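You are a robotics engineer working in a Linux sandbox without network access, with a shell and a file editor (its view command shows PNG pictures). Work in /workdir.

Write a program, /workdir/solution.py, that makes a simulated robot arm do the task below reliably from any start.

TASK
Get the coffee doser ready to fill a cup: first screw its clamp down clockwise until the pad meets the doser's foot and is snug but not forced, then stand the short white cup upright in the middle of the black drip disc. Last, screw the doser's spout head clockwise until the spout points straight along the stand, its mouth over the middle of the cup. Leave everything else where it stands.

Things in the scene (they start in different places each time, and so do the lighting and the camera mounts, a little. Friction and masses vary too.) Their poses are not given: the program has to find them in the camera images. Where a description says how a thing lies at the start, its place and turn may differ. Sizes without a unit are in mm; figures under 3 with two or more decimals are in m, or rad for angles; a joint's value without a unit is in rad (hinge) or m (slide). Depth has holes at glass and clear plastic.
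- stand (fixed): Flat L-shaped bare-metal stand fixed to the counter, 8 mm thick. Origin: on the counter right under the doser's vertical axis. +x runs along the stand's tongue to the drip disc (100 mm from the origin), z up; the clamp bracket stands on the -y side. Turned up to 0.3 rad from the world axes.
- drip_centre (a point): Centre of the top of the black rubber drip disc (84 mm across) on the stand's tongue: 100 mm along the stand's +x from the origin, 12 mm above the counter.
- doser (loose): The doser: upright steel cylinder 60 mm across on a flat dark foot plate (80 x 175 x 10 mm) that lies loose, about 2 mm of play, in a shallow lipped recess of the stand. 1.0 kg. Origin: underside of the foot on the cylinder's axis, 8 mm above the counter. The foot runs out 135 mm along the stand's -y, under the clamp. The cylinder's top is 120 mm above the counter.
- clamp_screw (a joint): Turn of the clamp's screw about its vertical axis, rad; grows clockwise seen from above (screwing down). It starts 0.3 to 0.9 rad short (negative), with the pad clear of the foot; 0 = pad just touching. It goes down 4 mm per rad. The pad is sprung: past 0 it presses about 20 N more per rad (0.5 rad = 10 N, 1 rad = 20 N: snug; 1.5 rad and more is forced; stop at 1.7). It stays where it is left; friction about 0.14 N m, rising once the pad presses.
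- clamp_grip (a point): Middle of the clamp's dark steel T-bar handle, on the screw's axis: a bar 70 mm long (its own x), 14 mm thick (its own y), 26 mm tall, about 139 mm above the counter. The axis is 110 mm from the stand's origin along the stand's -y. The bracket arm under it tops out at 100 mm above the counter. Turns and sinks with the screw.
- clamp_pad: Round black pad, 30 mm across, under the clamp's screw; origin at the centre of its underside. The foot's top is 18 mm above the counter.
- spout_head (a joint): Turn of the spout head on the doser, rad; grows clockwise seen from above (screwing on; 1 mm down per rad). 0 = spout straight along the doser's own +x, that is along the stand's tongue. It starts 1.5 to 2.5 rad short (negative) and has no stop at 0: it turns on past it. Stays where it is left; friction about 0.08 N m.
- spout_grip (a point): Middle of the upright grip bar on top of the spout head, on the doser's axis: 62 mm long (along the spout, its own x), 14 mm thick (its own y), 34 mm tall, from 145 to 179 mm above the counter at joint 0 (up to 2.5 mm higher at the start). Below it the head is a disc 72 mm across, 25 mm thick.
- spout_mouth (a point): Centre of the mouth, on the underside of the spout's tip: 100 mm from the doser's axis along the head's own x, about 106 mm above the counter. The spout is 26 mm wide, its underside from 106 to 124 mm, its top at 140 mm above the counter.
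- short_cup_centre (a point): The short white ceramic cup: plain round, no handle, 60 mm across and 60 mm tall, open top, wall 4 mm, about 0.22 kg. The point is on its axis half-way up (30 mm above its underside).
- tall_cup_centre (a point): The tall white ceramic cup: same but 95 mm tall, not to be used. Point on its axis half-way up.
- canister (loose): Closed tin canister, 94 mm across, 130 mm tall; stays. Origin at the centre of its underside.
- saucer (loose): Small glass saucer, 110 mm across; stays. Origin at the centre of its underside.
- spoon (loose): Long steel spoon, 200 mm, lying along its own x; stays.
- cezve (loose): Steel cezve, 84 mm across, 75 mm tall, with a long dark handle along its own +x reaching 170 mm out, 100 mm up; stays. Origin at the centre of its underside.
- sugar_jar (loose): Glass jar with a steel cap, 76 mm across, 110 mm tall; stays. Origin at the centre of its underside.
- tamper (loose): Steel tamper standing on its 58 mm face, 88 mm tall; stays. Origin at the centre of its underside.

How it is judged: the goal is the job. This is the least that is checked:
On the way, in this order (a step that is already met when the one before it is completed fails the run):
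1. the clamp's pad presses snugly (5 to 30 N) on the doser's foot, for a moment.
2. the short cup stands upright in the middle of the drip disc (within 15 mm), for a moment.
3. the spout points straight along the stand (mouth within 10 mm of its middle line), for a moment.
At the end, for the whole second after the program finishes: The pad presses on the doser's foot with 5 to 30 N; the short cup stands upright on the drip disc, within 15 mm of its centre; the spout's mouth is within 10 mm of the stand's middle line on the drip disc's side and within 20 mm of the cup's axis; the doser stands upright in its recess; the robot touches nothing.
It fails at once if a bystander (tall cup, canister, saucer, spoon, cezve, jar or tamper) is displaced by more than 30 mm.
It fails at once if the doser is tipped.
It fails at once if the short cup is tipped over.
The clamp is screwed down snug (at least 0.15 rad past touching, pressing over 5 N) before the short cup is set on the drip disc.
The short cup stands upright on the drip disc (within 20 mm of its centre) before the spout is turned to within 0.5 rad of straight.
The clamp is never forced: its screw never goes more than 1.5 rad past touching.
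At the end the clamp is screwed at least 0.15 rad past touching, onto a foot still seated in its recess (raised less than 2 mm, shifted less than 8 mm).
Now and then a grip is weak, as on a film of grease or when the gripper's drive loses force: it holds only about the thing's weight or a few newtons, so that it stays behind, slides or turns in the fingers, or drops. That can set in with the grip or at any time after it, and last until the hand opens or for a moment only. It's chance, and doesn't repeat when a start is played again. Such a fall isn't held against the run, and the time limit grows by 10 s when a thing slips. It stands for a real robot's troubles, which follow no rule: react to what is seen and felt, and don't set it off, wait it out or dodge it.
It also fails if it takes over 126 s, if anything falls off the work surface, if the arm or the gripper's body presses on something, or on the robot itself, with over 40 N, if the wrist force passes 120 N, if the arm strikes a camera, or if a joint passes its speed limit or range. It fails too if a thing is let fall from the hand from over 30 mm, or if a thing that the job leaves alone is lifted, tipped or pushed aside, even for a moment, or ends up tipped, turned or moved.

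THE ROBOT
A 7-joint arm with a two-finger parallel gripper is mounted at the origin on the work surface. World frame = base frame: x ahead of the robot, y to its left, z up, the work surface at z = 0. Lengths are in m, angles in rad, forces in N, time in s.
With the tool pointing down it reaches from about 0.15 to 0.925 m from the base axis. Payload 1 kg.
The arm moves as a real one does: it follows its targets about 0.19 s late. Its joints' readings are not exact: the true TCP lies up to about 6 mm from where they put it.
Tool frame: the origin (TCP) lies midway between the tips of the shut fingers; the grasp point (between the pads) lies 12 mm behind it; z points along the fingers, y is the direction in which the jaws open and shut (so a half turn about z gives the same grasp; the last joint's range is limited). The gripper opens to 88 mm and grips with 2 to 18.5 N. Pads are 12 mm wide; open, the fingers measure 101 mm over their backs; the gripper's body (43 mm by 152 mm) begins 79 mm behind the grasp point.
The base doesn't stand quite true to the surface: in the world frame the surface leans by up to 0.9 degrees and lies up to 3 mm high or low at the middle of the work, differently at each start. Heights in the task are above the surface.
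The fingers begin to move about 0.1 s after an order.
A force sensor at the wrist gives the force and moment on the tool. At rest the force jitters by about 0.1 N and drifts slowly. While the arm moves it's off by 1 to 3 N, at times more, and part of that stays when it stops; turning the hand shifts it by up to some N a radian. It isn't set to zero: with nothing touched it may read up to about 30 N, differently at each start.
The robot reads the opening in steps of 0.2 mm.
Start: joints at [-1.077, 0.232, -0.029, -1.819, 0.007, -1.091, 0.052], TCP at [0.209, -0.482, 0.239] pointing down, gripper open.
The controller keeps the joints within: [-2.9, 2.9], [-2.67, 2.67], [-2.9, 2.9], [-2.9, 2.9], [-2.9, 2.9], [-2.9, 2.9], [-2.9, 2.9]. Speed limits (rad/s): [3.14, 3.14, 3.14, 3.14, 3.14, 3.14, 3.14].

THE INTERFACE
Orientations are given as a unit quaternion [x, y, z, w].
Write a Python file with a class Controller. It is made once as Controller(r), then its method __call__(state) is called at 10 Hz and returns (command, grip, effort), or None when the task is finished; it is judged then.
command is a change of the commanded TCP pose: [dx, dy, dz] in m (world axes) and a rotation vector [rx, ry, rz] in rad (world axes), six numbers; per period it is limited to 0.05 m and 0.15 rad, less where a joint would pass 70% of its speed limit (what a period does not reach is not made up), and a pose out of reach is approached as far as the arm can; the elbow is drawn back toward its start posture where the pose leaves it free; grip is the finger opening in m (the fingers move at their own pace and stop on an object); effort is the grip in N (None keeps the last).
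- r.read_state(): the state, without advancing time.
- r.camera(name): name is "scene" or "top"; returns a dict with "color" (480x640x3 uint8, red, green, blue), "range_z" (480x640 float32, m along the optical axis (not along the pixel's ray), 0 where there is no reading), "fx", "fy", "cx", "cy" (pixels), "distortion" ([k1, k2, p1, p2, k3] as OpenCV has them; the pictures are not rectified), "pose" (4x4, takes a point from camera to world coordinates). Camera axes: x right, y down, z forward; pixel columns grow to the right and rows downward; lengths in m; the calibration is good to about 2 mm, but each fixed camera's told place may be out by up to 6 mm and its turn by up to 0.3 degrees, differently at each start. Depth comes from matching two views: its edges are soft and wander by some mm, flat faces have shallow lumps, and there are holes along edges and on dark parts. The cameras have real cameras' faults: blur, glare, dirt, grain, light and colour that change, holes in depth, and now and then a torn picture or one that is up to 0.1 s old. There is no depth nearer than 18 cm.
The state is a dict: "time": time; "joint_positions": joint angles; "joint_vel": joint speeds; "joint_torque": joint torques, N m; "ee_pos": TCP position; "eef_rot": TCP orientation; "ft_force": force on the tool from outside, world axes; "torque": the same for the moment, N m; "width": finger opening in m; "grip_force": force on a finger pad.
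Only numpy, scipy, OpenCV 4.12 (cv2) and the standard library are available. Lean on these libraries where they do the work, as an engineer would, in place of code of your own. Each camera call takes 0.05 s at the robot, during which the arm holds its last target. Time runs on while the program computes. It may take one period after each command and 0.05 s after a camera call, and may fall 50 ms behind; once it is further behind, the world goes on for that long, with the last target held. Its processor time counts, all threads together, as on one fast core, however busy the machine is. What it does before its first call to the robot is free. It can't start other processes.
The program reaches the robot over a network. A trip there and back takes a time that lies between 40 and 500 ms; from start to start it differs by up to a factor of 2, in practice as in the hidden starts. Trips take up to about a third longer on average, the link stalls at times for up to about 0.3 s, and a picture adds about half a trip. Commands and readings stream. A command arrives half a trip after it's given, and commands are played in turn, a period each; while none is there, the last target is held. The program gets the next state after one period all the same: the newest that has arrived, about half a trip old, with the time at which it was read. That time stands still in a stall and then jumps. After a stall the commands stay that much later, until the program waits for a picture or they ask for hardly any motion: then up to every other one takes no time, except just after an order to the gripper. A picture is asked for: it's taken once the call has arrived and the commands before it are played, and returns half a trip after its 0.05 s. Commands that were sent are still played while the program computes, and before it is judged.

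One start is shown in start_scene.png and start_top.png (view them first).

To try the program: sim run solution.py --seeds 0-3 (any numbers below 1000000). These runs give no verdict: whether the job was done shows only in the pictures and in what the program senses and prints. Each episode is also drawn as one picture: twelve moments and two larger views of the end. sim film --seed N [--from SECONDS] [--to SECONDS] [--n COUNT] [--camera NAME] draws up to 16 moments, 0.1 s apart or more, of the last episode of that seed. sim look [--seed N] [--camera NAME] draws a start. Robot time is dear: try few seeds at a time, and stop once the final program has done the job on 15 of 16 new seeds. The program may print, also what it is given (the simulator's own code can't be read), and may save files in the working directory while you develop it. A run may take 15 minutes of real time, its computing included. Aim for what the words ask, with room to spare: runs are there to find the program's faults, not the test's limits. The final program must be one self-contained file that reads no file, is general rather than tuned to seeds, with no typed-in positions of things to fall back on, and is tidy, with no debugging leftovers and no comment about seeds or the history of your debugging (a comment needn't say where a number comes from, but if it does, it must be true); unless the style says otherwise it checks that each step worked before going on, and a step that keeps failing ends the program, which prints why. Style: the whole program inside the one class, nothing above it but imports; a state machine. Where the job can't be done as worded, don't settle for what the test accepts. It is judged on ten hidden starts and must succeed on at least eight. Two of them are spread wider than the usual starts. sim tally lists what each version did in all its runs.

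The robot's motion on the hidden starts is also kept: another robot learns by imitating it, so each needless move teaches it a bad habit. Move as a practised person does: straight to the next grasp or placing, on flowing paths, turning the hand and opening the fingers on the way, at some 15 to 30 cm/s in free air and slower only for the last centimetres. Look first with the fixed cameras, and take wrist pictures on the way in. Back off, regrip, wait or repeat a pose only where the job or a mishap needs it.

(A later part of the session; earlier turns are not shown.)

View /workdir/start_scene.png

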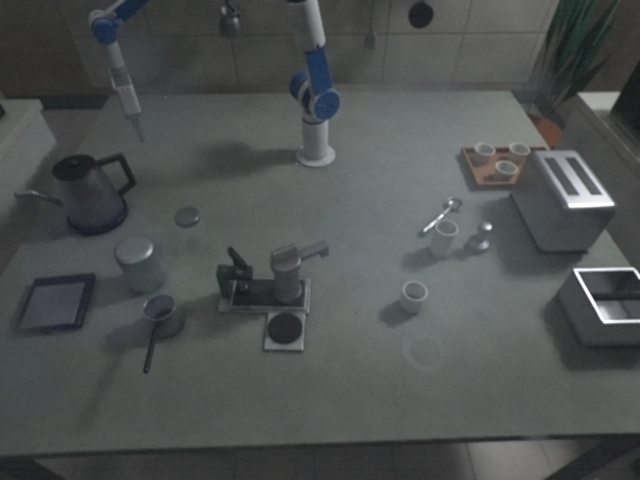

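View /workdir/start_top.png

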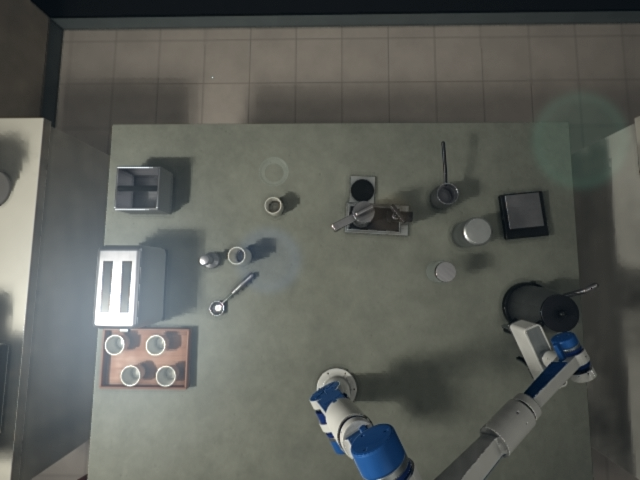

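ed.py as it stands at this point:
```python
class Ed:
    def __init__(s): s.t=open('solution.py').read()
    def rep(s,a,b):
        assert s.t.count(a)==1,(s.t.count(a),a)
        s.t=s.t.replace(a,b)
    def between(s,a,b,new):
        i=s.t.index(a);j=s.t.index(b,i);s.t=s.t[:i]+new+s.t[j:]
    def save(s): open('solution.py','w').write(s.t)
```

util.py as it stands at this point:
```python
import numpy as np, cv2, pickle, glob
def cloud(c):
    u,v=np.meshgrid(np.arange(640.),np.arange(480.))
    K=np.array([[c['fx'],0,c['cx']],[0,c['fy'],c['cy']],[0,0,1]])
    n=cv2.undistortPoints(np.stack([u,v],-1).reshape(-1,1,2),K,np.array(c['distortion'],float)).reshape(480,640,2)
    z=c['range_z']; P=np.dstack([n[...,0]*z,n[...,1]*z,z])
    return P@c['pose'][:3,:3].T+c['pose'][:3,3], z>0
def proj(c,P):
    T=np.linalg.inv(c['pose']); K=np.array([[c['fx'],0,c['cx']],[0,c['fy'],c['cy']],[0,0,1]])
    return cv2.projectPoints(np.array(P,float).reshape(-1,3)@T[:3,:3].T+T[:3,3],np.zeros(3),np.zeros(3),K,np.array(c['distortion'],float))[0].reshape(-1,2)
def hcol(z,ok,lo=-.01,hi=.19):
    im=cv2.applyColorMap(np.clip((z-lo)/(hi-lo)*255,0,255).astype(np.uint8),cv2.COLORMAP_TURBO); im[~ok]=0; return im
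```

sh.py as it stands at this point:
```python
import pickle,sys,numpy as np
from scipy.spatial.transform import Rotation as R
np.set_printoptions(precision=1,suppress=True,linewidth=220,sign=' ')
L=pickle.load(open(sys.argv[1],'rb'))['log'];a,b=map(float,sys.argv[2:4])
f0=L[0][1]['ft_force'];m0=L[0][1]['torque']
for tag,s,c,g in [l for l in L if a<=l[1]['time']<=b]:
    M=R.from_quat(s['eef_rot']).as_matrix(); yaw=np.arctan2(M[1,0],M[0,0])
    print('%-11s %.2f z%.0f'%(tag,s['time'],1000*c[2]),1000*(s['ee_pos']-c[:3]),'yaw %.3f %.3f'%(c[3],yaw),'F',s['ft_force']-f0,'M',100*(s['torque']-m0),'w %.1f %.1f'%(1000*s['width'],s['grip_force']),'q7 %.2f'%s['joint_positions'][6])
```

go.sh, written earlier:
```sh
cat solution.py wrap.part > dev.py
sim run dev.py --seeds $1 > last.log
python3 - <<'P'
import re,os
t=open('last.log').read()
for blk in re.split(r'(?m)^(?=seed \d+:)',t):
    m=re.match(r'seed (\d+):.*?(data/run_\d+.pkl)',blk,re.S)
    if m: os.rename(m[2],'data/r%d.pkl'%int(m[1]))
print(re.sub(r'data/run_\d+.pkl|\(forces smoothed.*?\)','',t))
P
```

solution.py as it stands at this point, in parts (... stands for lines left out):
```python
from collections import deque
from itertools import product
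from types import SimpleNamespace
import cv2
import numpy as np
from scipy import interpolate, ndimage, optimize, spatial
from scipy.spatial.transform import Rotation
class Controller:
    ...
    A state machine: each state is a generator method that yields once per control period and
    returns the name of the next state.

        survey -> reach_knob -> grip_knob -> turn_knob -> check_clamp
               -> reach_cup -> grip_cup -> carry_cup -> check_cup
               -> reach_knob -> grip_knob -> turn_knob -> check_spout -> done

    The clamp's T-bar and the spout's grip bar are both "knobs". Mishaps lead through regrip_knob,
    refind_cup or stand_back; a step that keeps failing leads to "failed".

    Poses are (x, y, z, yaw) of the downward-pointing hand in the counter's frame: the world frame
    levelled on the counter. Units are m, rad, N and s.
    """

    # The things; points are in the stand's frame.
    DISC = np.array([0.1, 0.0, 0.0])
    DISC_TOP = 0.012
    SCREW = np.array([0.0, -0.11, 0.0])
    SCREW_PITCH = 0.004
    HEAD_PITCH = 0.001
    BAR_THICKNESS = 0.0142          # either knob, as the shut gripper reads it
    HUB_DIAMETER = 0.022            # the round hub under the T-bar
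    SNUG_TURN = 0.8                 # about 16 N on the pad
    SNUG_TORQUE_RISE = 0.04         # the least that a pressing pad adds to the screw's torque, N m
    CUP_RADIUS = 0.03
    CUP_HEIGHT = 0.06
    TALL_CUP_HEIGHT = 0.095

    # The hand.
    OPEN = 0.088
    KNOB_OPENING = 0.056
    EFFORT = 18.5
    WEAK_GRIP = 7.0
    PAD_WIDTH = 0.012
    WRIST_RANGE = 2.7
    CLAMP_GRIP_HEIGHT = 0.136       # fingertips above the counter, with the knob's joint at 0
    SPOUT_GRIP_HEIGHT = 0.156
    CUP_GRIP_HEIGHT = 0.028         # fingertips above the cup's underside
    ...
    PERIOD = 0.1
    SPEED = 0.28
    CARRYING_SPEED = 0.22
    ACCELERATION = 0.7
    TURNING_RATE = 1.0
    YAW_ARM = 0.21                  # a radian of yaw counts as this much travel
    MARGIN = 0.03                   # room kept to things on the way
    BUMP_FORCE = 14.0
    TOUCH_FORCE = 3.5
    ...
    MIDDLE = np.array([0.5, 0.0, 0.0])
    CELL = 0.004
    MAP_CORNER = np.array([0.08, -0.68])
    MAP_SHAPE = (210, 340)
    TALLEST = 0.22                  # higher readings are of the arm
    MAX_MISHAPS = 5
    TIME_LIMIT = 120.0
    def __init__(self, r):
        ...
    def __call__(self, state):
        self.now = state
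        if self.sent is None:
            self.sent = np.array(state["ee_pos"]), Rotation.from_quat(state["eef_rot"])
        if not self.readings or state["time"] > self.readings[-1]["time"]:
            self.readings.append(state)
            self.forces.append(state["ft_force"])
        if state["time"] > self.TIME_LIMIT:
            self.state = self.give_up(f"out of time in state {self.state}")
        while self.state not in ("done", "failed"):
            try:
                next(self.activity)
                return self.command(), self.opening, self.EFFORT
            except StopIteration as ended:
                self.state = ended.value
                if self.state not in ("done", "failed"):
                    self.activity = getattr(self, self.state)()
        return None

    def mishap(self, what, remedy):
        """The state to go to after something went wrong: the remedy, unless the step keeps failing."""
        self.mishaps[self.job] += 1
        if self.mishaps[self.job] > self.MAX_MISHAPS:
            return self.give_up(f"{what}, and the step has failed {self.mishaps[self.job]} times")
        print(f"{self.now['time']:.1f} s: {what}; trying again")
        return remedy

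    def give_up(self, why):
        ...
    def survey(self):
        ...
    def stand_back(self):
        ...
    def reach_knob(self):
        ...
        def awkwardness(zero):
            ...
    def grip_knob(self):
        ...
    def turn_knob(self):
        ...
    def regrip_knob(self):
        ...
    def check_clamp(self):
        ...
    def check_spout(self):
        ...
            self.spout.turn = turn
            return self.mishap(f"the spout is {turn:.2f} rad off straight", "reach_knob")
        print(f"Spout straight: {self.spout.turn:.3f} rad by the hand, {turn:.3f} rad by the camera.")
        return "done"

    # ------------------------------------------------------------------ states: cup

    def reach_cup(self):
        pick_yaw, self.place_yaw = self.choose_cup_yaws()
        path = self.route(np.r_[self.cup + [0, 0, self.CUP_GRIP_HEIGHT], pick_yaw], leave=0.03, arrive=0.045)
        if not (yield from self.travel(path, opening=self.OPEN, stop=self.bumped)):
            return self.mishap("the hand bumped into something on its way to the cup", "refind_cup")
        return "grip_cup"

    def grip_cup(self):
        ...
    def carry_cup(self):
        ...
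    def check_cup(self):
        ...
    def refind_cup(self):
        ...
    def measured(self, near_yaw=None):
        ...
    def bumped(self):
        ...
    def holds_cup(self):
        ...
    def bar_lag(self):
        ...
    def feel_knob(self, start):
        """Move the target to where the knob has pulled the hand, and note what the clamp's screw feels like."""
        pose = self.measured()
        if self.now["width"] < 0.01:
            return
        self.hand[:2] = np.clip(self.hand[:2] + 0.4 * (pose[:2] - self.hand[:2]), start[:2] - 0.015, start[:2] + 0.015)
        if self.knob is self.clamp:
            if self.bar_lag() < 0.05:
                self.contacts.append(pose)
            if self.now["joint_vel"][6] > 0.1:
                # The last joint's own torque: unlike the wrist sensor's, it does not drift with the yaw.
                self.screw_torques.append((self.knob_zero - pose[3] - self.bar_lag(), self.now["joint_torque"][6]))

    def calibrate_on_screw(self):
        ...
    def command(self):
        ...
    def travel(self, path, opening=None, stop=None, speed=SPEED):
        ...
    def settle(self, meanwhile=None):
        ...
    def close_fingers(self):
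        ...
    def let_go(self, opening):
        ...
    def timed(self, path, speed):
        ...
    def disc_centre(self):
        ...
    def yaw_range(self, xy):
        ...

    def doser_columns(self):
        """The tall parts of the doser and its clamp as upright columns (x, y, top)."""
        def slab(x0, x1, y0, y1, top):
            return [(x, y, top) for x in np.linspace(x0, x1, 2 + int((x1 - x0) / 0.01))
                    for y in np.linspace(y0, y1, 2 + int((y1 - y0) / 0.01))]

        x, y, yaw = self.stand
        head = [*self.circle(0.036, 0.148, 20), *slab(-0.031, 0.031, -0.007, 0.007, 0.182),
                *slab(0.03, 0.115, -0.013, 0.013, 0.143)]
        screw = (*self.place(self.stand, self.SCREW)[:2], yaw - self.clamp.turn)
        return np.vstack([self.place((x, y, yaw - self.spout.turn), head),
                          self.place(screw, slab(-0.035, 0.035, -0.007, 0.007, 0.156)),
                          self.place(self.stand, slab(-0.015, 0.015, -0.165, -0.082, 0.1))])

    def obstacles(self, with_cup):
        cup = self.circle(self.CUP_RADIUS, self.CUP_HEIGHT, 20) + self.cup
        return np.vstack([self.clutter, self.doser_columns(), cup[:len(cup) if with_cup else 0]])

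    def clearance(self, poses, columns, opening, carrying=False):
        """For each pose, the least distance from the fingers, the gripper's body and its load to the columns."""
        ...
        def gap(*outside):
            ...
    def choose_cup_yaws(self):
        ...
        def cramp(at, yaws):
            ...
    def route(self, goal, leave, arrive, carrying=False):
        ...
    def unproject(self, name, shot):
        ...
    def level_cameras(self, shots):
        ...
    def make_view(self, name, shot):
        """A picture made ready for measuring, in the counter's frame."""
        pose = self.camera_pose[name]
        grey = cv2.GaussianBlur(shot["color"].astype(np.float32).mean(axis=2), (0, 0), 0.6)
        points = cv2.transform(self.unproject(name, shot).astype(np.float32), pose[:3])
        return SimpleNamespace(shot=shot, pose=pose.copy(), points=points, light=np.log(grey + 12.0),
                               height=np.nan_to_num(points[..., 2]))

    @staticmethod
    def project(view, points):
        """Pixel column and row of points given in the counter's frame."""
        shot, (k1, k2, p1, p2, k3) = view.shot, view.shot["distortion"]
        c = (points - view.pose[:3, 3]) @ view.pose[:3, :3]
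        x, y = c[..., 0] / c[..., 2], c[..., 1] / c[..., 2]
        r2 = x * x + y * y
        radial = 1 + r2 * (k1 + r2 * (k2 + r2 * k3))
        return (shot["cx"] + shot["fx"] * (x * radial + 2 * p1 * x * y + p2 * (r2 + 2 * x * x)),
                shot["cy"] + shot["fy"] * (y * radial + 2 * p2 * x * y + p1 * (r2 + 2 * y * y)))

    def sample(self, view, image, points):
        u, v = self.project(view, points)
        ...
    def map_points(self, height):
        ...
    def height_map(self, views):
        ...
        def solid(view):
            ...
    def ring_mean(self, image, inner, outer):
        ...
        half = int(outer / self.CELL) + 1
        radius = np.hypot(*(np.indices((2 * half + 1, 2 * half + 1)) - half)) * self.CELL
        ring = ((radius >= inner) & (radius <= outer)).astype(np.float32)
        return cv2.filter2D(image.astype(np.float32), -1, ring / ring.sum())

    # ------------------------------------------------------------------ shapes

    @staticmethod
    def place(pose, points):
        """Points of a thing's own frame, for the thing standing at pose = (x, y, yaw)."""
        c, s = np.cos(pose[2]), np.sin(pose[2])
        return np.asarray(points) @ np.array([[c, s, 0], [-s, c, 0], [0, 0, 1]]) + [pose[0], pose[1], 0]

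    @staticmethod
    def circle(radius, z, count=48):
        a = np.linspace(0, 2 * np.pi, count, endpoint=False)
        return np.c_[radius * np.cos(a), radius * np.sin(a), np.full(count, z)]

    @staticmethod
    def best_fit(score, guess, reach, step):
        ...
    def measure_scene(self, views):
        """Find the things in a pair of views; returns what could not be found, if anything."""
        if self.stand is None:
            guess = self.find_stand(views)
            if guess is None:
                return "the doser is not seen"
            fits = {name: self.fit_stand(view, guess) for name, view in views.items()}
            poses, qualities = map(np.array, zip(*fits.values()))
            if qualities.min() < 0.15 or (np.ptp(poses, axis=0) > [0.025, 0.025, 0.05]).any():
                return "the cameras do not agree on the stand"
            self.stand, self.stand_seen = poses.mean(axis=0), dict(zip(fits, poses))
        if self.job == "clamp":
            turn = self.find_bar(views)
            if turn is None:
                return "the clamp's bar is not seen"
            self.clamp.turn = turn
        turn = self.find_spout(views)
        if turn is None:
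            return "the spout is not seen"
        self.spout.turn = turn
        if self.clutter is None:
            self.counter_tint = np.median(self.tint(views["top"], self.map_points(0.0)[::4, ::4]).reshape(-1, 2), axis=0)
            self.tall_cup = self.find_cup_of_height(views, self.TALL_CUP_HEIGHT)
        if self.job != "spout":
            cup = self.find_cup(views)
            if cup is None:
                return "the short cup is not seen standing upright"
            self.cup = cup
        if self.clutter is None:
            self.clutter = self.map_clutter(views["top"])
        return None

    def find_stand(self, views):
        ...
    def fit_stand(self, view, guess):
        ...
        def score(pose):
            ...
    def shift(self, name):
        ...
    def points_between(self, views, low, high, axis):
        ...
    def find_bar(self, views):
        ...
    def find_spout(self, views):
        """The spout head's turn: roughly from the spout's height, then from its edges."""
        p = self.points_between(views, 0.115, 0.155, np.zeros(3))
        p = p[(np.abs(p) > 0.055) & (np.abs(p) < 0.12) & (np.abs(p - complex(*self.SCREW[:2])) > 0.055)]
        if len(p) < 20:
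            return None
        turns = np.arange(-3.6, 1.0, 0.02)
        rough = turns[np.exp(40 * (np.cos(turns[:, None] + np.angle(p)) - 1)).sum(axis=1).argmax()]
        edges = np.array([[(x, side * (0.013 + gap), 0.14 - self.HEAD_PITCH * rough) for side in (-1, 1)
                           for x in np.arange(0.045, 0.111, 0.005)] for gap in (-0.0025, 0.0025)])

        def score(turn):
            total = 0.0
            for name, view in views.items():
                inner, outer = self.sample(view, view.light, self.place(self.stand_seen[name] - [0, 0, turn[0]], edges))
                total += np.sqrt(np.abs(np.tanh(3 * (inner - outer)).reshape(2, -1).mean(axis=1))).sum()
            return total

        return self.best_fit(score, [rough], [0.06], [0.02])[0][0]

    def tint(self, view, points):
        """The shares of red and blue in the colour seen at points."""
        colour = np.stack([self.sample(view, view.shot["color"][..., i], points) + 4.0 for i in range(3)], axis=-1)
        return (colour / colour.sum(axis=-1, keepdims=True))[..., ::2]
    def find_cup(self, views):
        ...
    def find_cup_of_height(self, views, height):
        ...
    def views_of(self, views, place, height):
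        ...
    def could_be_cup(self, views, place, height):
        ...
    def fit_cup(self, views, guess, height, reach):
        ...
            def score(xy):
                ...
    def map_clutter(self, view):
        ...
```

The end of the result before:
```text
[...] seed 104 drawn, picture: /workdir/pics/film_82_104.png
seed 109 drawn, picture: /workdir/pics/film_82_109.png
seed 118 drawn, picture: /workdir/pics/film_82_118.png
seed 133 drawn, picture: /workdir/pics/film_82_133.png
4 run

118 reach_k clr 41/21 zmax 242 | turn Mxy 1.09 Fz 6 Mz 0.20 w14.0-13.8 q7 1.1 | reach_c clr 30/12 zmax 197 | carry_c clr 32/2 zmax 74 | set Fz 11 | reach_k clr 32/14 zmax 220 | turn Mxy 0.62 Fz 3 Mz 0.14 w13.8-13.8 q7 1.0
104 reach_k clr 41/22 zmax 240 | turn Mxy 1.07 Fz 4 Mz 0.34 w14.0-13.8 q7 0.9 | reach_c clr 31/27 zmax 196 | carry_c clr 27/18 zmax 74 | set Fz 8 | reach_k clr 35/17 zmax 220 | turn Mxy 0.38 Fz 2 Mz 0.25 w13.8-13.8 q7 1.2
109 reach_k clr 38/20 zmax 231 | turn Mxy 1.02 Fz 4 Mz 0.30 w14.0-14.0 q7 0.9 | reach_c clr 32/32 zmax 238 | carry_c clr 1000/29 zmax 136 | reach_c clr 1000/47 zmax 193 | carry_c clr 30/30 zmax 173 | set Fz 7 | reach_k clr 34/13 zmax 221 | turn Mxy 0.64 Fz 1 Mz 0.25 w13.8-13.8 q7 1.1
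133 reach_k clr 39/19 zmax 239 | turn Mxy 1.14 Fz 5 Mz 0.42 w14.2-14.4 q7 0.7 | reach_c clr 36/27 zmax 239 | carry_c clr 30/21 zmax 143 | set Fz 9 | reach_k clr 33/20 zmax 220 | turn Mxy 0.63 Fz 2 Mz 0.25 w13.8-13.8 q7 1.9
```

```bash
cd /workdir; python3 - <<'E'
from ed import Ed
e=Ed()
e.rep('''    def reach_cup(self):
''','''    def clear_spout(self):
        """Swing the spout off a cup that stands under it, keeping it far from straight."""
        turns = np.linspace(-2.5, -1.4, 23)
        room = np.array([min(self.room_at_cup(turn), 1.5 * self.CUP_ROOM) for turn in turns])
        self.spout.goal = turns[np.argmax(100 * room - 0.1 * np.abs(turns - self.spout.turn))]
        self.job, self.knob, self.spout.check = "spout", self.spout, "spout_cleared"
        yield from self.let_go(self.KNOB_OPENING)
        return "reach_knob"

    def spout_cleared(self):
        self.job, self.spout.goal, self.spout.check = "cup", 0.0, "check_spout"
        yield from self.let_go(self.OPEN)
        return "reach_cup"

    def reach_cup(self):
        if self.room_at_cup(self.spout.turn) < self.CUP_ROOM:
            return self.mishap("the cup stands too close under the spout", "clear_spout")
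''')
e.rep("    TALL_CUP_HEIGHT","    CUP_ROOM = 0.04                 # from the cup's axis to the spout, for the hand to pass\n    TALL_CUP_HEIGHT")
e.rep('''    def obstacles(self''','''    def room_at_cup(self, spout_turn):
        """Distance, seen from above, from the cup's axis to the spout at a given turn."""
        spout = self.place(self.stand - [0, 0, spout_turn], self.slab(*self.SPOUT))
        return np.hypot(*(spout - self.cup)[:, :2].T).min()

    def obstacles(self''')
e.between("        def slab(","        x, y, yaw = self.stand","")
e.between("        head = [*self.circle","    def room_at_cup",'''        head = [*self.circle(0.036, 0.148, 20), *self.slab(*self.SPOUT_BAR), *self.slab(*self.SPOUT)]
        screw = (*self.place(self.stand, self.SCREW)[:2], yaw - self.clamp.turn)
        return np.vstack([self.place((x, y, yaw - self.spout.turn), head), self.place(screw, self.slab(*self.T_BAR)),
                          self.place(self.stand, self.slab(*self.BRACKET))])

''')
e.rep('''    @staticmethod
    def best_fit''','''    @staticmethod
    def slab(x0, x1, y0, y1, top):
        return [(x, y, top) for x in np.linspace(x0, x1, 2 + int((x1 - x0) / 0.01))
                for y in np.linspace(y0, y1, 2 + int((y1 - y0) / 0.01))]

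    @staticmethod
    def best_fit''')
e.rep('''
    # The hand.''','''
    # Blocks (x from, x to, y from, y to, top), each in its own part's frame.
    BRACKET = (-0.015, 0.015, -0.165, -0.082, 0.1)
    T_BAR = (-0.035, 0.035, -0.007, 0.007, 0.156)
    SPOUT_BAR = (-0.031, 0.031, -0.007, 0.007, 0.182)
    SPOUT = (0.03, 0.115, -0.013, 0.013, 0.143)

    # The hand.''')
e.rep('''Mishaps lead through regrip_knob,
    refind_cup or stand_back; a step that keeps failing leads to "failed".''','''Mishaps lead through regrip_knob,
    refind_cup, clear_spout or stand_back; a step that keeps failing leads to "failed".''')
e.rep("self.opening, self.EFFORT","self.opening, self.EFFORT")
e.save()
E
python3 - <<'E'
from util import *
from solution import Controller
o=[]
for f in sorted(glob.glob('data/s*')):
    d=pickle.load(open(f,'rb')); C=Controller(None)
    sh={n:d[n][0] for n in('top','scene')};C.level_cameras(sh);V={n:C.make_view(n,s) for n,s in sh.items()};C.measure_scene(V)
    o.append((round(float(np.arctan2(C.stand[1],C.stand[0])-C.stand[2]+C.spout.turn),2),round(float(C.spout.turn),2),f[6:9]))
print(sorted(o)[:5])
E
bash go.sh 118,127,106; python3 an.py 127 106
```

```text
[(-2.76, -2.45, '127'), (-2.74, -2.38, '114'), (-2.74, -2.36, '126'), (-2.73, -2.52, '130'), (-2.63, -2.44, '106')]
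seed 118: ran (29.18 s, 0.82 s of it while the program computed)
  peaks : {'wrist_N': 11.99, 'joint_speed': 0.41}
  printed:
    Clamp snug: 0.79 rad past touching, torque up by 0.11 N m.
    8.5 s: the cup stands too close under the spout; trying again
    Cup on the disc: 0.7 mm from its middle.
    Spout straight: -0.011 rad by the hand, -0.012 rad by the camera.
    reach_knob@0.0 grip_knob@4.8 turn_knob@5.7 check_clamp@8.3 reach_knob@8.5 grip_knob@10.4 turn_knob@11.2 spout_cleared@12.6 reach_cup@12.8 grip_cup@15.4 carry_cup@16.2 check_cup@18.8 reach_knob@19.1 grip_knob@22.1 turn_knob@23.0 check_spout@26.0 done@27.0
    offset [0.4 2.3 0. ] stand [ 0.461  0.169 -0.173] 
seed 127: ran (27.37 s, 0.71 s of it while the program computed)
  peaks : {'wrist_N': 11.88, 'joint_speed': 0.42}
  printed:
    Clamp snug: 0.70 rad past touching, torque up by 0.09 N m.
    Cup on the disc: 1.4 mm from its middle.
    Spout straight: -0.012 rad by the hand, -0.059 rad by the camera.
    reach_knob@0.0 grip_knob@4.7 turn_knob@5.7 check_clamp@8.2 reach_cup@8.6 grip_cup@11.3 carry_cup@12.2 check_cup@15.5 reach_knob@15.7 grip_knob@19.6 turn_knob@20.5 check_spout@24.1 done@25.2
    offset [0. 0. 0.] stand [ 0.526 -0.036  0.246] 
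seed 106: ran (29.86 s, 0.79 s of it while the program computed)
  peaks : {'wrist_N': 13.2, 'joint_speed': 0.4}
  printed:
    Clamp snug: 0.79 rad past touching, torque up by 0.12 N m.
    Cup on the disc: 1.8 mm from its middle.
    Spout straight: -0.008 rad by the hand, 0.011 rad by the camera.
    reach_knob@0.0 grip_knob@4.8 turn_knob@5.9 check_clamp@8.8 reach_cup@9.1 grip_cup@12.7 carry_cup@13.7 check_cup@18.2 reach_knob@18.5 grip_knob@22.2 turn_knob@23.1 check_spout@26.7 done@27.7
    offset [-1.5  3.9  0. ] stand [ 0.608 -0.136 -0.031] 
seed 106 drawn, picture: /workdir/pics/film_85_106.png
seed 118 drawn, picture: /workdir/pics/film_85_118.png
seed 127 drawn, picture: /workdir/pics/film_85_127.png
3 run

127 reach_k clr 45/23 zmax 241 | turn Mxy 0.97 Fz -1 Mz 0.32 w15.1-15.3 q7 0.9 | reach_c clr 35/34 zmax 212 | carry_c clr 42/34 zmax 75 | set Fz 8 | reach_k clr 35/22 zmax 222 | turn Mxy 0.63 Fz 1 Mz 0.11 w13.8-13.8 q7 2.6
106 reach_k clr 48/19 zmax 246 | turn Mxy 1.78 Fz 11 Mz 0.29 w14.0-13.8 q7 1.0 | reach_c clr 31/27 zmax 238 | carry_c clr 33/23 zmax 76 | set Fz 7 | reach_k clr 34/22 zmax 222 | turn Mxy 1.19 Fz 2 Mz 0.28 w13.8-13.8 q7 2.5
```

```bash
cd /workdir; python3 sh.py data/r127.pkl 5.3 8.4 | cut -c1-140 | awk 'NR<8||NR%3==0'; cat > p6.py <<'E'
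from util import *
from solution import Controller
import re
np.set_printoptions(precision=3,suppress=True,linewidth=200)
ims=[];E=[]
for f in sorted(glob.glob('data/r[0-9]*')):
    d=pickle.load(open(f,'rb'));C=Controller(None)
    if d['shots'][-1][0]!='check_spout': continue
    for k,v in d['vars'].items(): setattr(C,k,v)
    v=C.make_view('scene',d['shots'][-1][2]);V={'scene':v};s=C.stand_seen['scene']
    p=C.points_between(V,.1,.155,np.zeros(3));p=p[(abs(p)>.06)&(abs(p)<.125)&(abs(np.angle(p))<.5)]
    t=C.find_spout(V)
    e=complex(*(v.pose[:2,3]-s[:2]))*np.exp(-1j*s[2]);side=np.sign(e.imag)
    X=np.arange(.045,.111,.005)
    def sc(turn):
        tot=0
        for sd in(-1,1):
            z=np.where(X>.087,.106,.124) if sd==side else X*0+.14
            L=[np.c_[X,X*0+sd*(.013+g),z] for g in(-.0025,.0025)]
            a,b=C.sample(v,v.light,C.place(s-[0,0,turn[0]],L));tot+=np.abs(np.tanh(3*(a-b))).mean()**.5
        return tot
    t2=C.best_fit(sc,[0.],[.1],[.02])[0][0]
    q=C.fit_cup({'scene':C.make_view('scene',[x for x in d['shots'] if x[0]=='check_cup'][-1][2])},C.disc_centre(),.06,.024)[1]
    E.append([np.angle(e),t,t2,-np.angle(p.mean()),s[2]-C.stand[2],q]);print(f,np.array(E[-1]))
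    u,w=C.project(v,C.place(s,[.08,0,.12]));u=int(u)-35;w=int(w)-40
    im=cv2.resize(v.shot['color'][w:w+80,u:u+70,::-1],None,fx=4,fy=4,interpolation=cv2.INTER_CUBIC);im=np.clip(im*(110/im.mean()),0,255).astype(np.uint8)
    for a,b in zip(*C.project(v,C.place(s,[(x,y,.14) for x in(.04,.075,.113) for y in(-.013,.013)]))): cv2.circle(im,(int((a-u+.5)*4),int((b-w+.5)*4)),1,(0,0,255),-1)
    cv2.putText(im,f[6:-4],(2,14),0,.5,(0,255,255));ims.append(im)
print(np.std(E,0),np.mean(E,0))
cv2.imwrite('a.png',np.vstack([np.hstack(ims[i:i+6]) for i in range(0,len(ims)-5,6)]))
E
python3 p6.py
```

View /workdir/a.png

```text
grip_knob   5.33 z139 [-0.2 -0.4  2.7] yaw 0.808 0.808 F [-0.4 -2.5 -0.1] M [ 23.4  -9.7 -10.2] w 55.9 0.0 q7 -0.90
grip_knob   5.44 z139 [-0.4 -0.2  1. ] yaw 0.808 0.808 F [-0.5 -2.4 -0.1] M [ 23.1  -9.6 -10.2] w 52.0 0.0 q7 -0.90
grip_knob   5.53 z139 [-0.9 -0.   0.3] yaw 0.808 0.809 F [-0.1 -2.6 -0.2] M [ 23.5  -9.4 -10.3] w 37.2 0.0 q7 -0.91
grip_knob   5.63 z139 [-0.5 -0.5  0.1] yaw 0.808 0.809 F [ 5.4 -7.8 -3.5] M [-78.5 -86.   -8.2] w 18.9 3.2 q7 -0.91
turn_knob   5.72 z139 [ 0.4 -1.   0.2] yaw 0.790 0.808 F [ 3.5 -5.7 -4.2] M [-21.9 -70.7   1.4] w 15.1 17.7 q7 -0.92
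turn_knob   5.83 z138 [ 0.2 -0.6  0.3] yaw 0.746 0.808 F [ 4.  -6.1 -5.2] M [-32.9 -83.6   1.3] w 15.1 17.8 q7 -0.92
turn_knob   5.93 z138 [ 0.1 -0.4  0.6] yaw 0.670 0.808 F [ 4.2 -6.2 -5.1] M [-33.5 -84.7   1.5] w 15.1 17.8 q7 -0.92
turn_knob   6.16 z137 [ 0.  -0.1  1.4] yaw 0.479 0.808 F [ 4.3 -6.2 -5.2] M [-34.6 -88.    1. ] w 15.1 17.8 q7 -0.93
turn_knob   6.45 z136 [-0.  -0.   2.5] yaw 0.191 0.785 F [ 4.4 -5.7 -4.7] M [-21.9 -71.1   3.7] w 15.1 17.9 q7 -0.92
turn_knob   6.75 z135 [-0.2  0.1  2.9] yaw -0.097 0.595 F [ 1.2 -4.6 -1.9] M [-10.3 -53.4   5.6] w 15.3 18.1 q7 -0.75
turn_knob   7.03 z134 [-0.2  0.2  2.9] yaw -0.378 0.339 F [-0.4 -3.  -1.8] M [ -4.2 -38.7   6.6] w 15.3 18.2 q7 -0.53
turn_knob   7.33 z133 [-0.1  0.3  2.4] yaw -0.524 0.044 F [ 0.5 -2.2 -1. ] M [  0.3 -28.4   8.7] w 15.3 18.2 q7 -0.26
turn_knob   7.54 z133 [-0.1  0.2  1.7] yaw -0.554 -0.155 F [ 0.5 -1.  -2.6] M [ -1.1 -27.5  13.6] w 15.3 18.6 q7 -0.08
turn_knob   7.96 z133 [ 0.   0.2  0.6] yaw -0.554 -0.468 F [-0.2 -1.4 -1.8] M [-11.1 -36.1  20.8] w 15.3 19.3 q7 0.21
check_clamp 8.25 z133 [ 0.   0.2  0.3] yaw -0.554 -0.542 F [ 0.6 -0.7 -2.6] M [ -0.8 -27.6  22.9] w 15.3 19.4 q7 0.28
data/r0.pkl [ 0.344  0.027  0.068  0.044 -0.001  0.342]
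data/r1.pkl [-0.538 -0.033 -0.039 -0.031  0.006  0.324]
data/r104.pkl [ 0.104 -0.009 -0.002 -0.003 -0.004  0.546]
data/r106.pkl [ 0.182  0.011  0.025 -0.012  0.003  0.296]
data/r109.pkl [-0.075  0.005  0.004  0.02   0.001  0.332]
data/r11.pkl [ 0.453 -0.01   0.033 -0.001  0.003  0.476]
data/r118.pkl [-0.05  -0.012 -0.015  0.013 -0.002  0.483]
data/r127.pkl [-0.247 -0.059 -0.086 -0.026  0.007  0.314]
data/r133.pkl [-0.016  0.012  0.011  0.028  0.003  0.539]
data/r15.pkl [ 0.248 -0.012  0.007 -0.013 -0.007  0.423]
data/r19.pkl [ 0.158  0.018  0.036  0.037 -0.002  0.405]
data/r2.pkl [ 0.157  0.013  0.032  0.042 -0.004  0.341]
data/r3.pkl [ 0.054 -0.002 -0.002  0.013 -0.     0.415]
data/r4.pkl [0.141 0.018 0.039 0.041 0.004 0.379]
data/r5.pkl [-0.119  0.028  0.014  0.03   0.004  0.426]
data/r6.pkl [ 0.107 -0.007 -0.005  0.018  0.006  0.469]
data/r7.pkl [ 0.198 -0.005  0.014  0.001  0.004  0.558]
data/r8.pkl [-0.283 -0.032 -0.061 -0.002 -0.     0.526]
data/r9.pkl [-0.225 -0.014 -0.105  0.008  0.007  0.354]
[0.234 0.021 0.043 0.022 0.004 0.083] [ 0.031 -0.003 -0.002  0.011  0.001  0.418]
```

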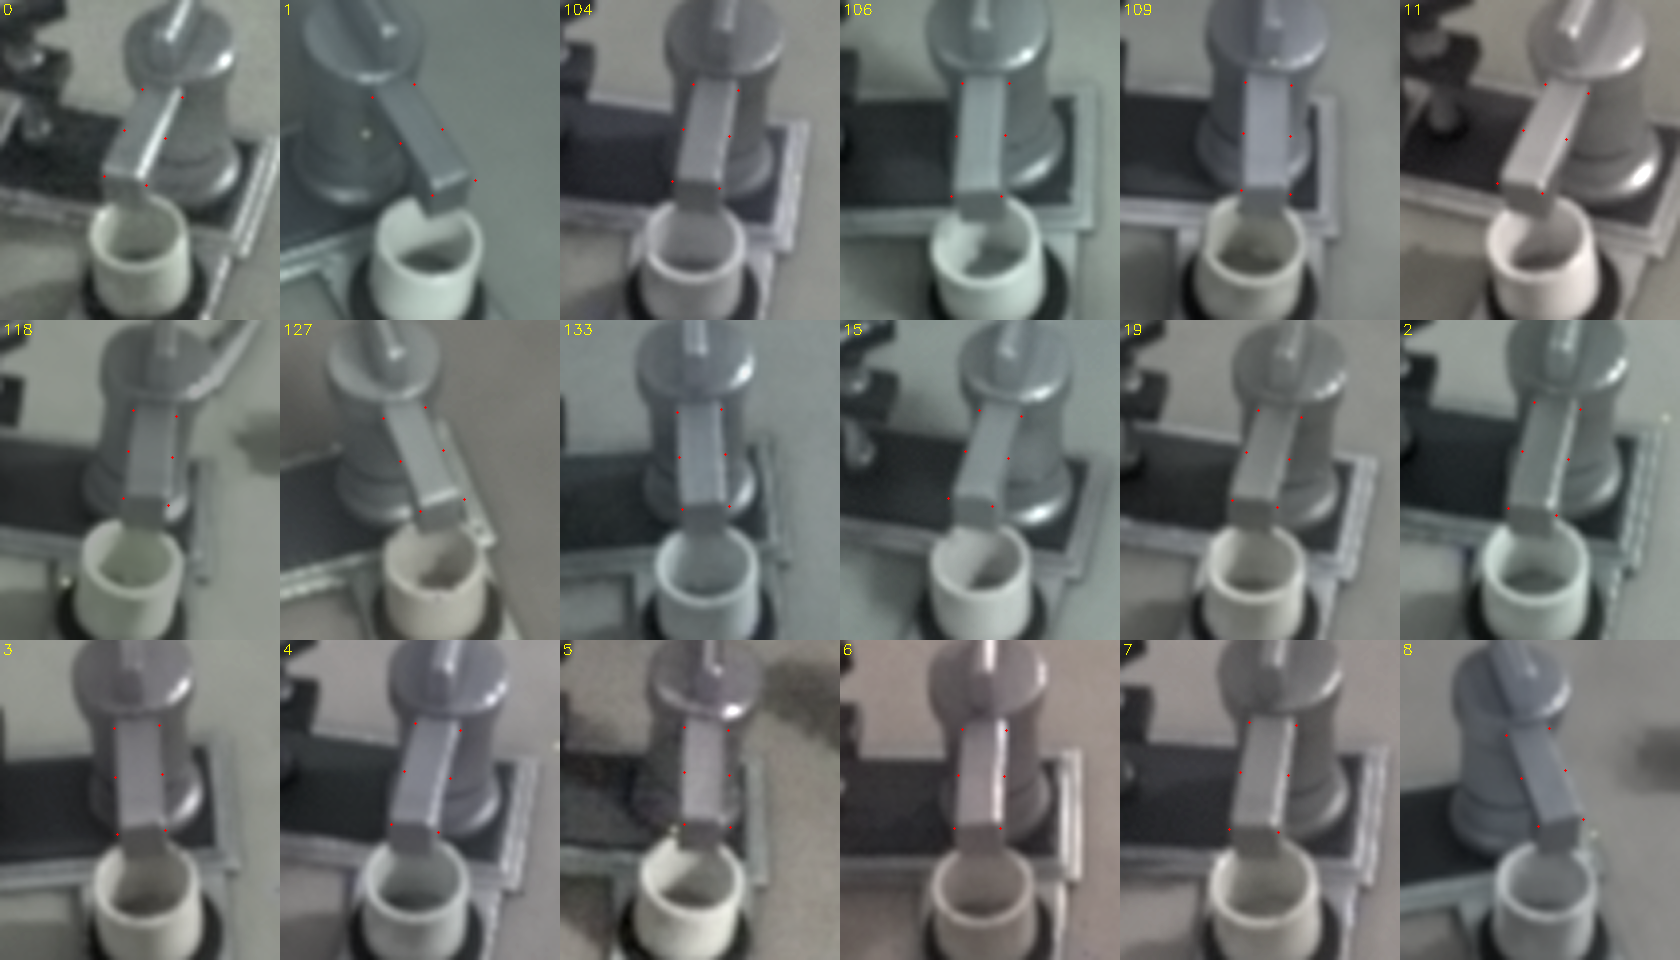

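```bash
cd /workdir; python3 - <<'E'
from ed import Ed
e=Ed()
e.rep("if self.bar_lag() < 0.05:","if self.bar_lag() < 0.25:")
e.rep('''"""The spout head's turn: roughly from the spout's height, then from its edges."""''','''"""The spout head's turn: the mean of what the spout's depth points and its edges say."""''')
e.rep('''        edges = np.array([[(x, side * (0.013 + gap)''','''        edges = np.array([[(x, side * (0.012 + gap)''')
e.rep("return self.best_fit(score, [rough], [0.06], [0.02])[0][0]","return (rough + self.best_fit(score, [rough], [0.06], [0.02])[0][0]) / 2")
e.rep("np.arange(-3.6, 1.0, 0.02)","np.arange(-3.6, 1.0, 0.01)")
e.rep('s: {what}; trying again")','s: {what}; next: {remedy}")')
e.save()
E
python3 p6.py | tail -20 | cut -c1-36
bash goi.sh 12 "DROP=0;FAULTS={}
class Controller(Controller):
    off=True;so=True
    def __init__(s,r):
        super().__init__(r); s.clamp.height=.126
    def disc_centre(s):
        return super().disc_centre()+([.009,.011,0] if s.state=='carry_cup' and s.mishaps['cup']==0 else 0)
    def turn_knob(s):
        if s.job=='spout' and s.so:
            s.so=False; s.knob_zero+=.15
        return (yield from super().turn_knob())
"; bash goi.sh 17 "DROP=17;FAULTS={('cup','carry_cup'):13}"
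```

```text
data/r0.pkl [ 0.344  0.032  0.068  0
data/r1.pkl [-0.538 -0.028 -0.039 -0
data/r104.pkl [ 0.104 -0.006 -0.002 
data/r106.pkl [ 0.182 -0.007  0.025 
data/r109.pkl [-0.075  0.015  0.004 
data/r11.pkl [ 0.453 -0.01   0.033 -
data/r118.pkl [-0.05   0.002 -0.015 
data/r127.pkl [-0.247 -0.006 -0.086 
data/r133.pkl [-0.016  0.023  0.011 
data/r15.pkl [ 0.248 -0.015  0.007 -
data/r19.pkl [ 0.158  0.018  0.036  
data/r2.pkl [ 0.157  0.024  0.032  0
data/r3.pkl [ 0.054  0.001 -0.002  0
data/r4.pkl [0.141 0.023 0.039 0.041
data/r5.pkl [-0.119  0.027  0.014  0
data/r6.pkl [ 0.107  0.006 -0.005  0
data/r7.pkl [ 0.198 -0.008  0.014  0
data/r8.pkl [-0.283  0.004 -0.061 -0
data/r9.pkl [-0.225  0.006 -0.105  0
[0.234 0.016 0.043 0.022 0.004 0.083
seed 12: ran (31.17 s, 1.0 s of it while the program computed)
  peaks : {'wrist_N': 10.53, 'joint_speed': 0.27}
  printed:
    7.9 s: the clamp's bar did not follow the fingers; next: regrip_knob
    11.7 s: the clamp's bar did not follow the fingers; next: regrip_knob
    14.0 s: the fingers missed the clamp's bar; next: stand_back
    23.5 s: the clamp's bar did not follow the fingers; next: regrip_knob
    27.1 s: the clamp's bar did not follow the fingers; next: regrip_knob
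    Stopped at the clamp: the fingers missed the clamp's bar, and the step has failed 6 times.
    reach_knob@0.0 grip_knob@4.7 turn_knob@5.6 regrip_knob@7.9 grip_knob@9.2 turn_knob@10.1 regrip_knob@11.7 grip_knob@13.0 stand_back@14.0 reach_knob@17.7 grip_knob@21.7 turn_knob@22.4 regrip_knob@23.5 grip_knob@24.8 turn_knob@25.6 regrip_knob@27.1 grip_knob@28.5 failed@29.4
    offset [0. 0. 0.] stand [ 0.61   0.002 -0.196] 
seed 12 drawn, picture: /workdir/pics/film_86_12.png
1 run

seed 17: ran (26.32 s, 1.27 s of it while the program computed)
  peaks : {'wrist_N': 4.66, 'joint_speed': 0.27}
  printed:
    Clamp snug: 0.79 rad past touching, torque up by 0.10 N m.
    inject ('cup', 'carry_cup') 12.7417
    13.7 s: the cup slipped from the fingers; next: refind_cup
    21.1 s: the short cup is not seen standing upright; next: survey
    22.0 s: the short cup is not seen standing upright; next: survey
    23.0 s: the short cup is not seen standing upright; next: survey
    23.9 s: the short cup is not seen standing upright; next: survey
    Stopped at the cup: the short cup is not seen standing upright, and the step has failed 6 times.
    reach_knob@0.0 grip_knob@4.2 turn_knob@5.0 check_clamp@7.2 reach_cup@7.6 grip_cup@10.6 carry_cup@11.4 refind_cup@13.7 stand_back@15.4 survey@20.2 failed@24.8
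    offset [-1.7 -1.3  0. ] stand [ 0.61  -0.057 -0.08 ] 
seed 17 drawn, picture: /workdir/pics/film_87_17.png
1 run
```

```bash
cd /workdir; python3 sh.py data/r12.pkl 5.3 14.1 | cut -c1-140 | awk 'NR%3==1'; python3 sh.py data/r17.pkl 12.8 14.3 | cut -c1-140; sim film --seed 17 --from 13.0 --to 14.1 --n 12; sim tally | tail -4
```

```bash
cd /workdir; f=$(ls -t pics/part_*_17.png | head -1); python3 - $f <<'E'
import cv2,sys,numpy as np
im=cv2.imread(sys.argv[1]);T=[im[r*300+110:r*300+240,c*400+150:c*400+310] for r in range(4) for c in range(3)]
cv2.imwrite('a.png',cv2.resize(np.vstack([np.hstack(T[i:i+4]) for i in(0,4,8)]),None,fx=2.6,fy=2.6,interpolation=cv2.INTER_CUBIC))
E
```

View /workdir/a.png

```text
grip_knob   5.32 z128 [-0.  -0.7  1.8] yaw 0.194 0.194 F [ 0.5 -0.5  0.1] M [ -5.2  -4.1 -44.5] w 55.4 0.0 q7 -0.20
turn_knob   5.61 z128 [-0.7  0.4  0.4] yaw 0.176 0.195 F [-0.6  0.6  0.9] M [ 28.3  24.9 -46.9] w 23.4 18.5 q7 -0.21
turn_knob   5.91 z127 [-0.2  0.1  1.3] yaw -0.043 0.195 F [-3.2  1.9  2.6] M [ 51.3  71.5 -47.5] w 23.4 18.5 q7 -0.22
turn_knob   6.22 z126 [-0.1  0.   2.4] yaw -0.334 0.184 F [-3.5  2.2  3. ] M [ 47.3  69.9 -31.7] w 23.4 18.5 q7 -0.22
turn_knob   6.53 z125 [-0.1 -0.1  2.9] yaw -0.624 0.008 F [-2.8  0.9  0.6] M [ 36.6  52.6 -21.6] w 23.4 18.5 q7 -0.07
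turn_knob   6.82 z124 [-0.1 -0.2  2.9] yaw -0.881 -0.265 F [-2.9  1.2  1.6] M [22.4 50.9 -9.1] w 23.4 18.5 q7 0.17
turn_knob   7.12 z123 [-0.1 -0.2  2.2] yaw -0.983 -0.555 F [-3.1  1.   1.6] M [ 15.2  58.9   7.2] w 23.4 18.5 q7 0.42
turn_knob   7.42 z123 [-0.2 -0.2  1.2] yaw -0.996 -0.821 F [-3.   0.2  3.3] M [ 19.5  78.2  20.5] w 23.4 18.5 q7 0.66
turn_knob   7.72 z123 [-0.1 -0.1  0.7] yaw -0.996 -0.959 F [-4.1  1.5  2.4] M [ 20.1  82.5  25.9] w 23.4 18.5 q7 0.79
regrip_knob 8.02 z123 [-0.1 -0.1  0.5] yaw -0.996 -0.994 F [-7.3  2.7  5.4] M [  44.7  140.3   26.1] w 23.4 18.5 q7 0.82
regrip_knob 8.31 z124 [-0.1 -0.1  0.2] yaw -0.933 -0.996 F [-7.3  3.   5.9] M [  48.9  139.2   26.2] w 23.4 18.5 q7 0.83
regrip_knob 8.59 z125 [ 2.3 -1.8 -0.6] yaw -0.651 -0.999 F [-0.2 -0.2 -0.3] M [-2.6 -0.4 -3.9] w 50.5 0.0 q7 0.84
regrip_knob 8.93 z125 [ 0.8 -0.8 -1. ] yaw -0.498 -0.948 F [-0.2 -0.7  0. ] M [-2.6 -1.1 -3.8] w 55.9 0.0 q7 0.80
grip_knob   9.21 z125 [ 0.7 -0.7 -0.2] yaw -0.465 -0.727 F [-0.5 -0.6  0.6] M [ -2.6   0.  -10.6] w 55.9 0.0 q7 0.60
grip_knob   9.53 z125 [ 0.7 -0.8  0.7] yaw -0.465 -0.529 F [ 0.3 -0.7 -0.1] M [ -3.2  -0.6 -17.3] w 55.9 0.0 q7 0.43
grip_knob   9.82 z125 [ 0.3 -0.6  0.8] yaw -0.465 -0.471 F [ 0.  -0.4  0.1] M [ -4.4  -1.7 -19.4] w 55.4 0.0 q7 0.37
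turn_knob   10.12 z125 [ 0.4  0.3  0.8] yaw -0.481 -0.464 F [ 3.1 -0.6 -2.2] M [ 10.1 -54.4 -24. ] w 23.6 16.2 q7 0.36
turn_knob   10.42 z124 [ 0.1  0.1  1.7] yaw -0.699 -0.464 F [ 4.7 -0.2 -4.7] M [ 17.9 -82.  -24.7] w 23.6 16.1 q7 0.36
turn_knob   10.72 z124 [-0.   0.1  2.6] yaw -0.919 -0.477 F [ 3.9 -0.  -3.9] M [ 25.2 -80.7  -8.5] w 23.4 17.0 q7 0.37
turn_knob   11.03 z123 [-0.2 -0.1  2.4] yaw -0.996 -0.646 F [ 3.9  0.6 -2.1] M [ 11.6 -51.8  25.5] w 23.2 18.4 q7 0.52
turn_knob   11.30 z123 [-0.1 -0.1  1.6] yaw -0.996 -0.859 F [ 2.1  1.4 -2.5] M [  9.1 -39.6  35.2] w 23.2 18.4 q7 0.71
turn_knob   11.62 z123 [-0.1 -0.1  1.1] yaw -0.996 -0.978 F [ 2.2  0.4 -1. ] M [  4.7 -33.4  40. ] w 23.2 18.4 q7 0.82
regrip_knob 11.93 z123 [-0.1 -0.1  1. ] yaw -0.996 -0.995 F [-2.   2.3  3.7] M [ 32.8  40.2  38.4] w 23.2 18.5 q7 0.84
regrip_knob 12.22 z124 [ 0.4 -0.6  0.3] yaw -0.856 -0.999 F [-0.9 -0.  -0.2] M [-1.1 -2.1 -4. ] w 24.7 0.0 q7 0.85
regrip_knob 12.50 z125 [-0.1 -1.6 -1.5] yaw -0.586 -0.999 F [-0.   0.1  0.2] M [-1.8 -1.2 -3.3] w 55.4 0.0 q7 0.85
regrip_knob 12.79 z125 [ 0.2 -0.7 -1.2] yaw -0.483 -0.912 F [-0.7 -0.1  0.8] M [-2.1 -0.2 -6. ] w 55.9 0.0 q7 0.77
grip_knob   13.12 z125 [ 0.2 -0.6 -0.1] yaw -0.470 -0.638 F [-0.6  0.5 -0.4] M [ -3.3  -1.4 -13.3] w 55.9 0.0 q7 0.53
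grip_knob   13.43 z125 [ 0.2 -0.7  0.5] yaw -0.470 -0.503 F [ 0.1 -0.5 -0.2] M [ -3.6  -1.8 -17.7] w 55.9 0.0 q7 0.41
grip_knob   13.68 z125 [ 0.1 -0.6  0.6] yaw -0.470 -0.473 F [-0.2 -0.8 -0. ] M [ -3.4  -1.7 -18.9] w 48.4 0.0 q7 0.38
stand_back  14.01 z125 [-0.4 -0.4  0.9] yaw -0.470 -0.471 F [ 0.5 -0.6  0.3] M [ -6.9  -1.5 -42.5] w 32.4 13.1 q7 0.37
carry_cup   12.86 z76 [-68.4 108.4  -1.4] yaw -0.448 -0.497 F [ 1.3  0.6 -2.8] M [  8.4   0.   22.5] w 59.1 18.1 q7 0.95
carry_cup   12.95 z76 [-61.7 114.4  -0.1] yaw -0.440 -0.491 F [-1.4  1.3 -2.7] M [ 9.5 -0.4 22.2] w 59.1 18.1 q7 0.91
carry_cup   13.03 z75 [-56.5 122.7   1. ] yaw -0.433 -0.485 F [ 1.4 -0.  -1.3] M [  9.1   0.2  22.8] w 59.1 18.1 q7 0.89
carry_cup   13.10 z75 [-50.4 130.8   2.1] yaw -0.425 -0.480 F [ 0.4 -0.2 -1.5] M [ 5.4 -0.5 22.2] w 59.7 1.7 q7 0.86
carry_cup   13.25 z74 [-35.1 124.8   4.2] yaw -0.418 -0.469 F [-0.9 -1.4  1.4] M [ 9.1 -0.  22.5] w 63.4 0.0 q7 0.81
carry_cup   13.36 z73 [-24.6 125.4   6.3] yaw -0.411 -0.461 F [-1.1 -0.  -1.6] M [ 9.5 -0.  23.1] w 65.8 0.0 q7 0.77
carry_cup   13.43 z71 [-17.4 131.8   7.7] yaw -0.404 -0.455 F [-1.8 -0.4  0.4] M [ 8.6 -0.4 23.2] w 66.0 0.0 q7 0.74
carry_cup   13.53 z70 [ -8.  132.7   9.2] yaw -0.397 -0.448 F [-1.1 -0.3  1.7] M [ 8.8 -0.6 22.5] w 66.0 0.0 q7 0.70
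carry_cup   13.65 z67 [   2.1  129.5   10.9] yaw -0.391 -0.439 F [-1.7  0.1  1.6] M [  8.5   0.5  23.5] w 60.8 0.0 q7 0.66
refind_cup  13.72 z67 [   5.   113.7   10.5] yaw -0.391 -0.433 F [-0.4  0.6  1.1] M [ 9.  -0.4 23.4] w 48.6 0.0 q7 0.63
refind_cup  13.80 z67 [  7.   97.9   9.9] yaw -0.391 -0.428 F [-0.9  0.4  0.8] M [ 10.6   0.   24. ] w 35.2 0.0 q7 0.60
refind_cup  13.93 z67 [  9.1  71.5   9.1] yaw -0.391 -0.418 F [-0.1 -0.4 -0.1] M [  8.9   0.2  23.6] w 11.8 0.0 q7 0.56
refind_cup  14.05 z70 [  9.3  45.4   4.6] yaw -0.391 -0.408 F [-1.7 -0.5 -0.2] M [ 9.7 -0.  24.2] w 0.9 0.0 q7 0.51
refind_cup  14.16 z79 [ 6.7 23.3 -7.6] yaw -0.391 -0.400 F [ 0.  -0.3 -0.5] M [  9.    0.4  25.2] w 0.4 0.0 q7 0.47
refind_cup  14.25 z95 [  3.9   8.3 -25. ] yaw -0.391 -0.398 F [-1.1 -0.2 -0. ] M [  6.1   1.4  24.9] w 5.6 0.0 q7 0.45
picture: /workdir/pics/part_4_17.png
version 13, dev.py: 3 runs, on seeds 106,118,127; peak wrist force 13 N, highest fall 0 mm, largest shift of a thing to be left alone 0 mm
version 14, dev.py: 1 runs, on seeds 12; peak wrist force 10 N, highest fall 0 mm, largest shift of a thing to be left alone 0 mm
version 15, dev.py: 1 runs, on seeds 17; peak wrist force 5 N, highest fall 23 mm, largest shift of a thing to be left alone 5 mm
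The program as it stands hasn't run.
```

```text
Traceback (most recent call last):
  File "<stdin>", line 3, in <module>
ValueError: all the input array dimensions except for the concatenation axis must match exactly, but along dimension 0, the array at index 0 has size 130 and the array at index 2 has size 0
```

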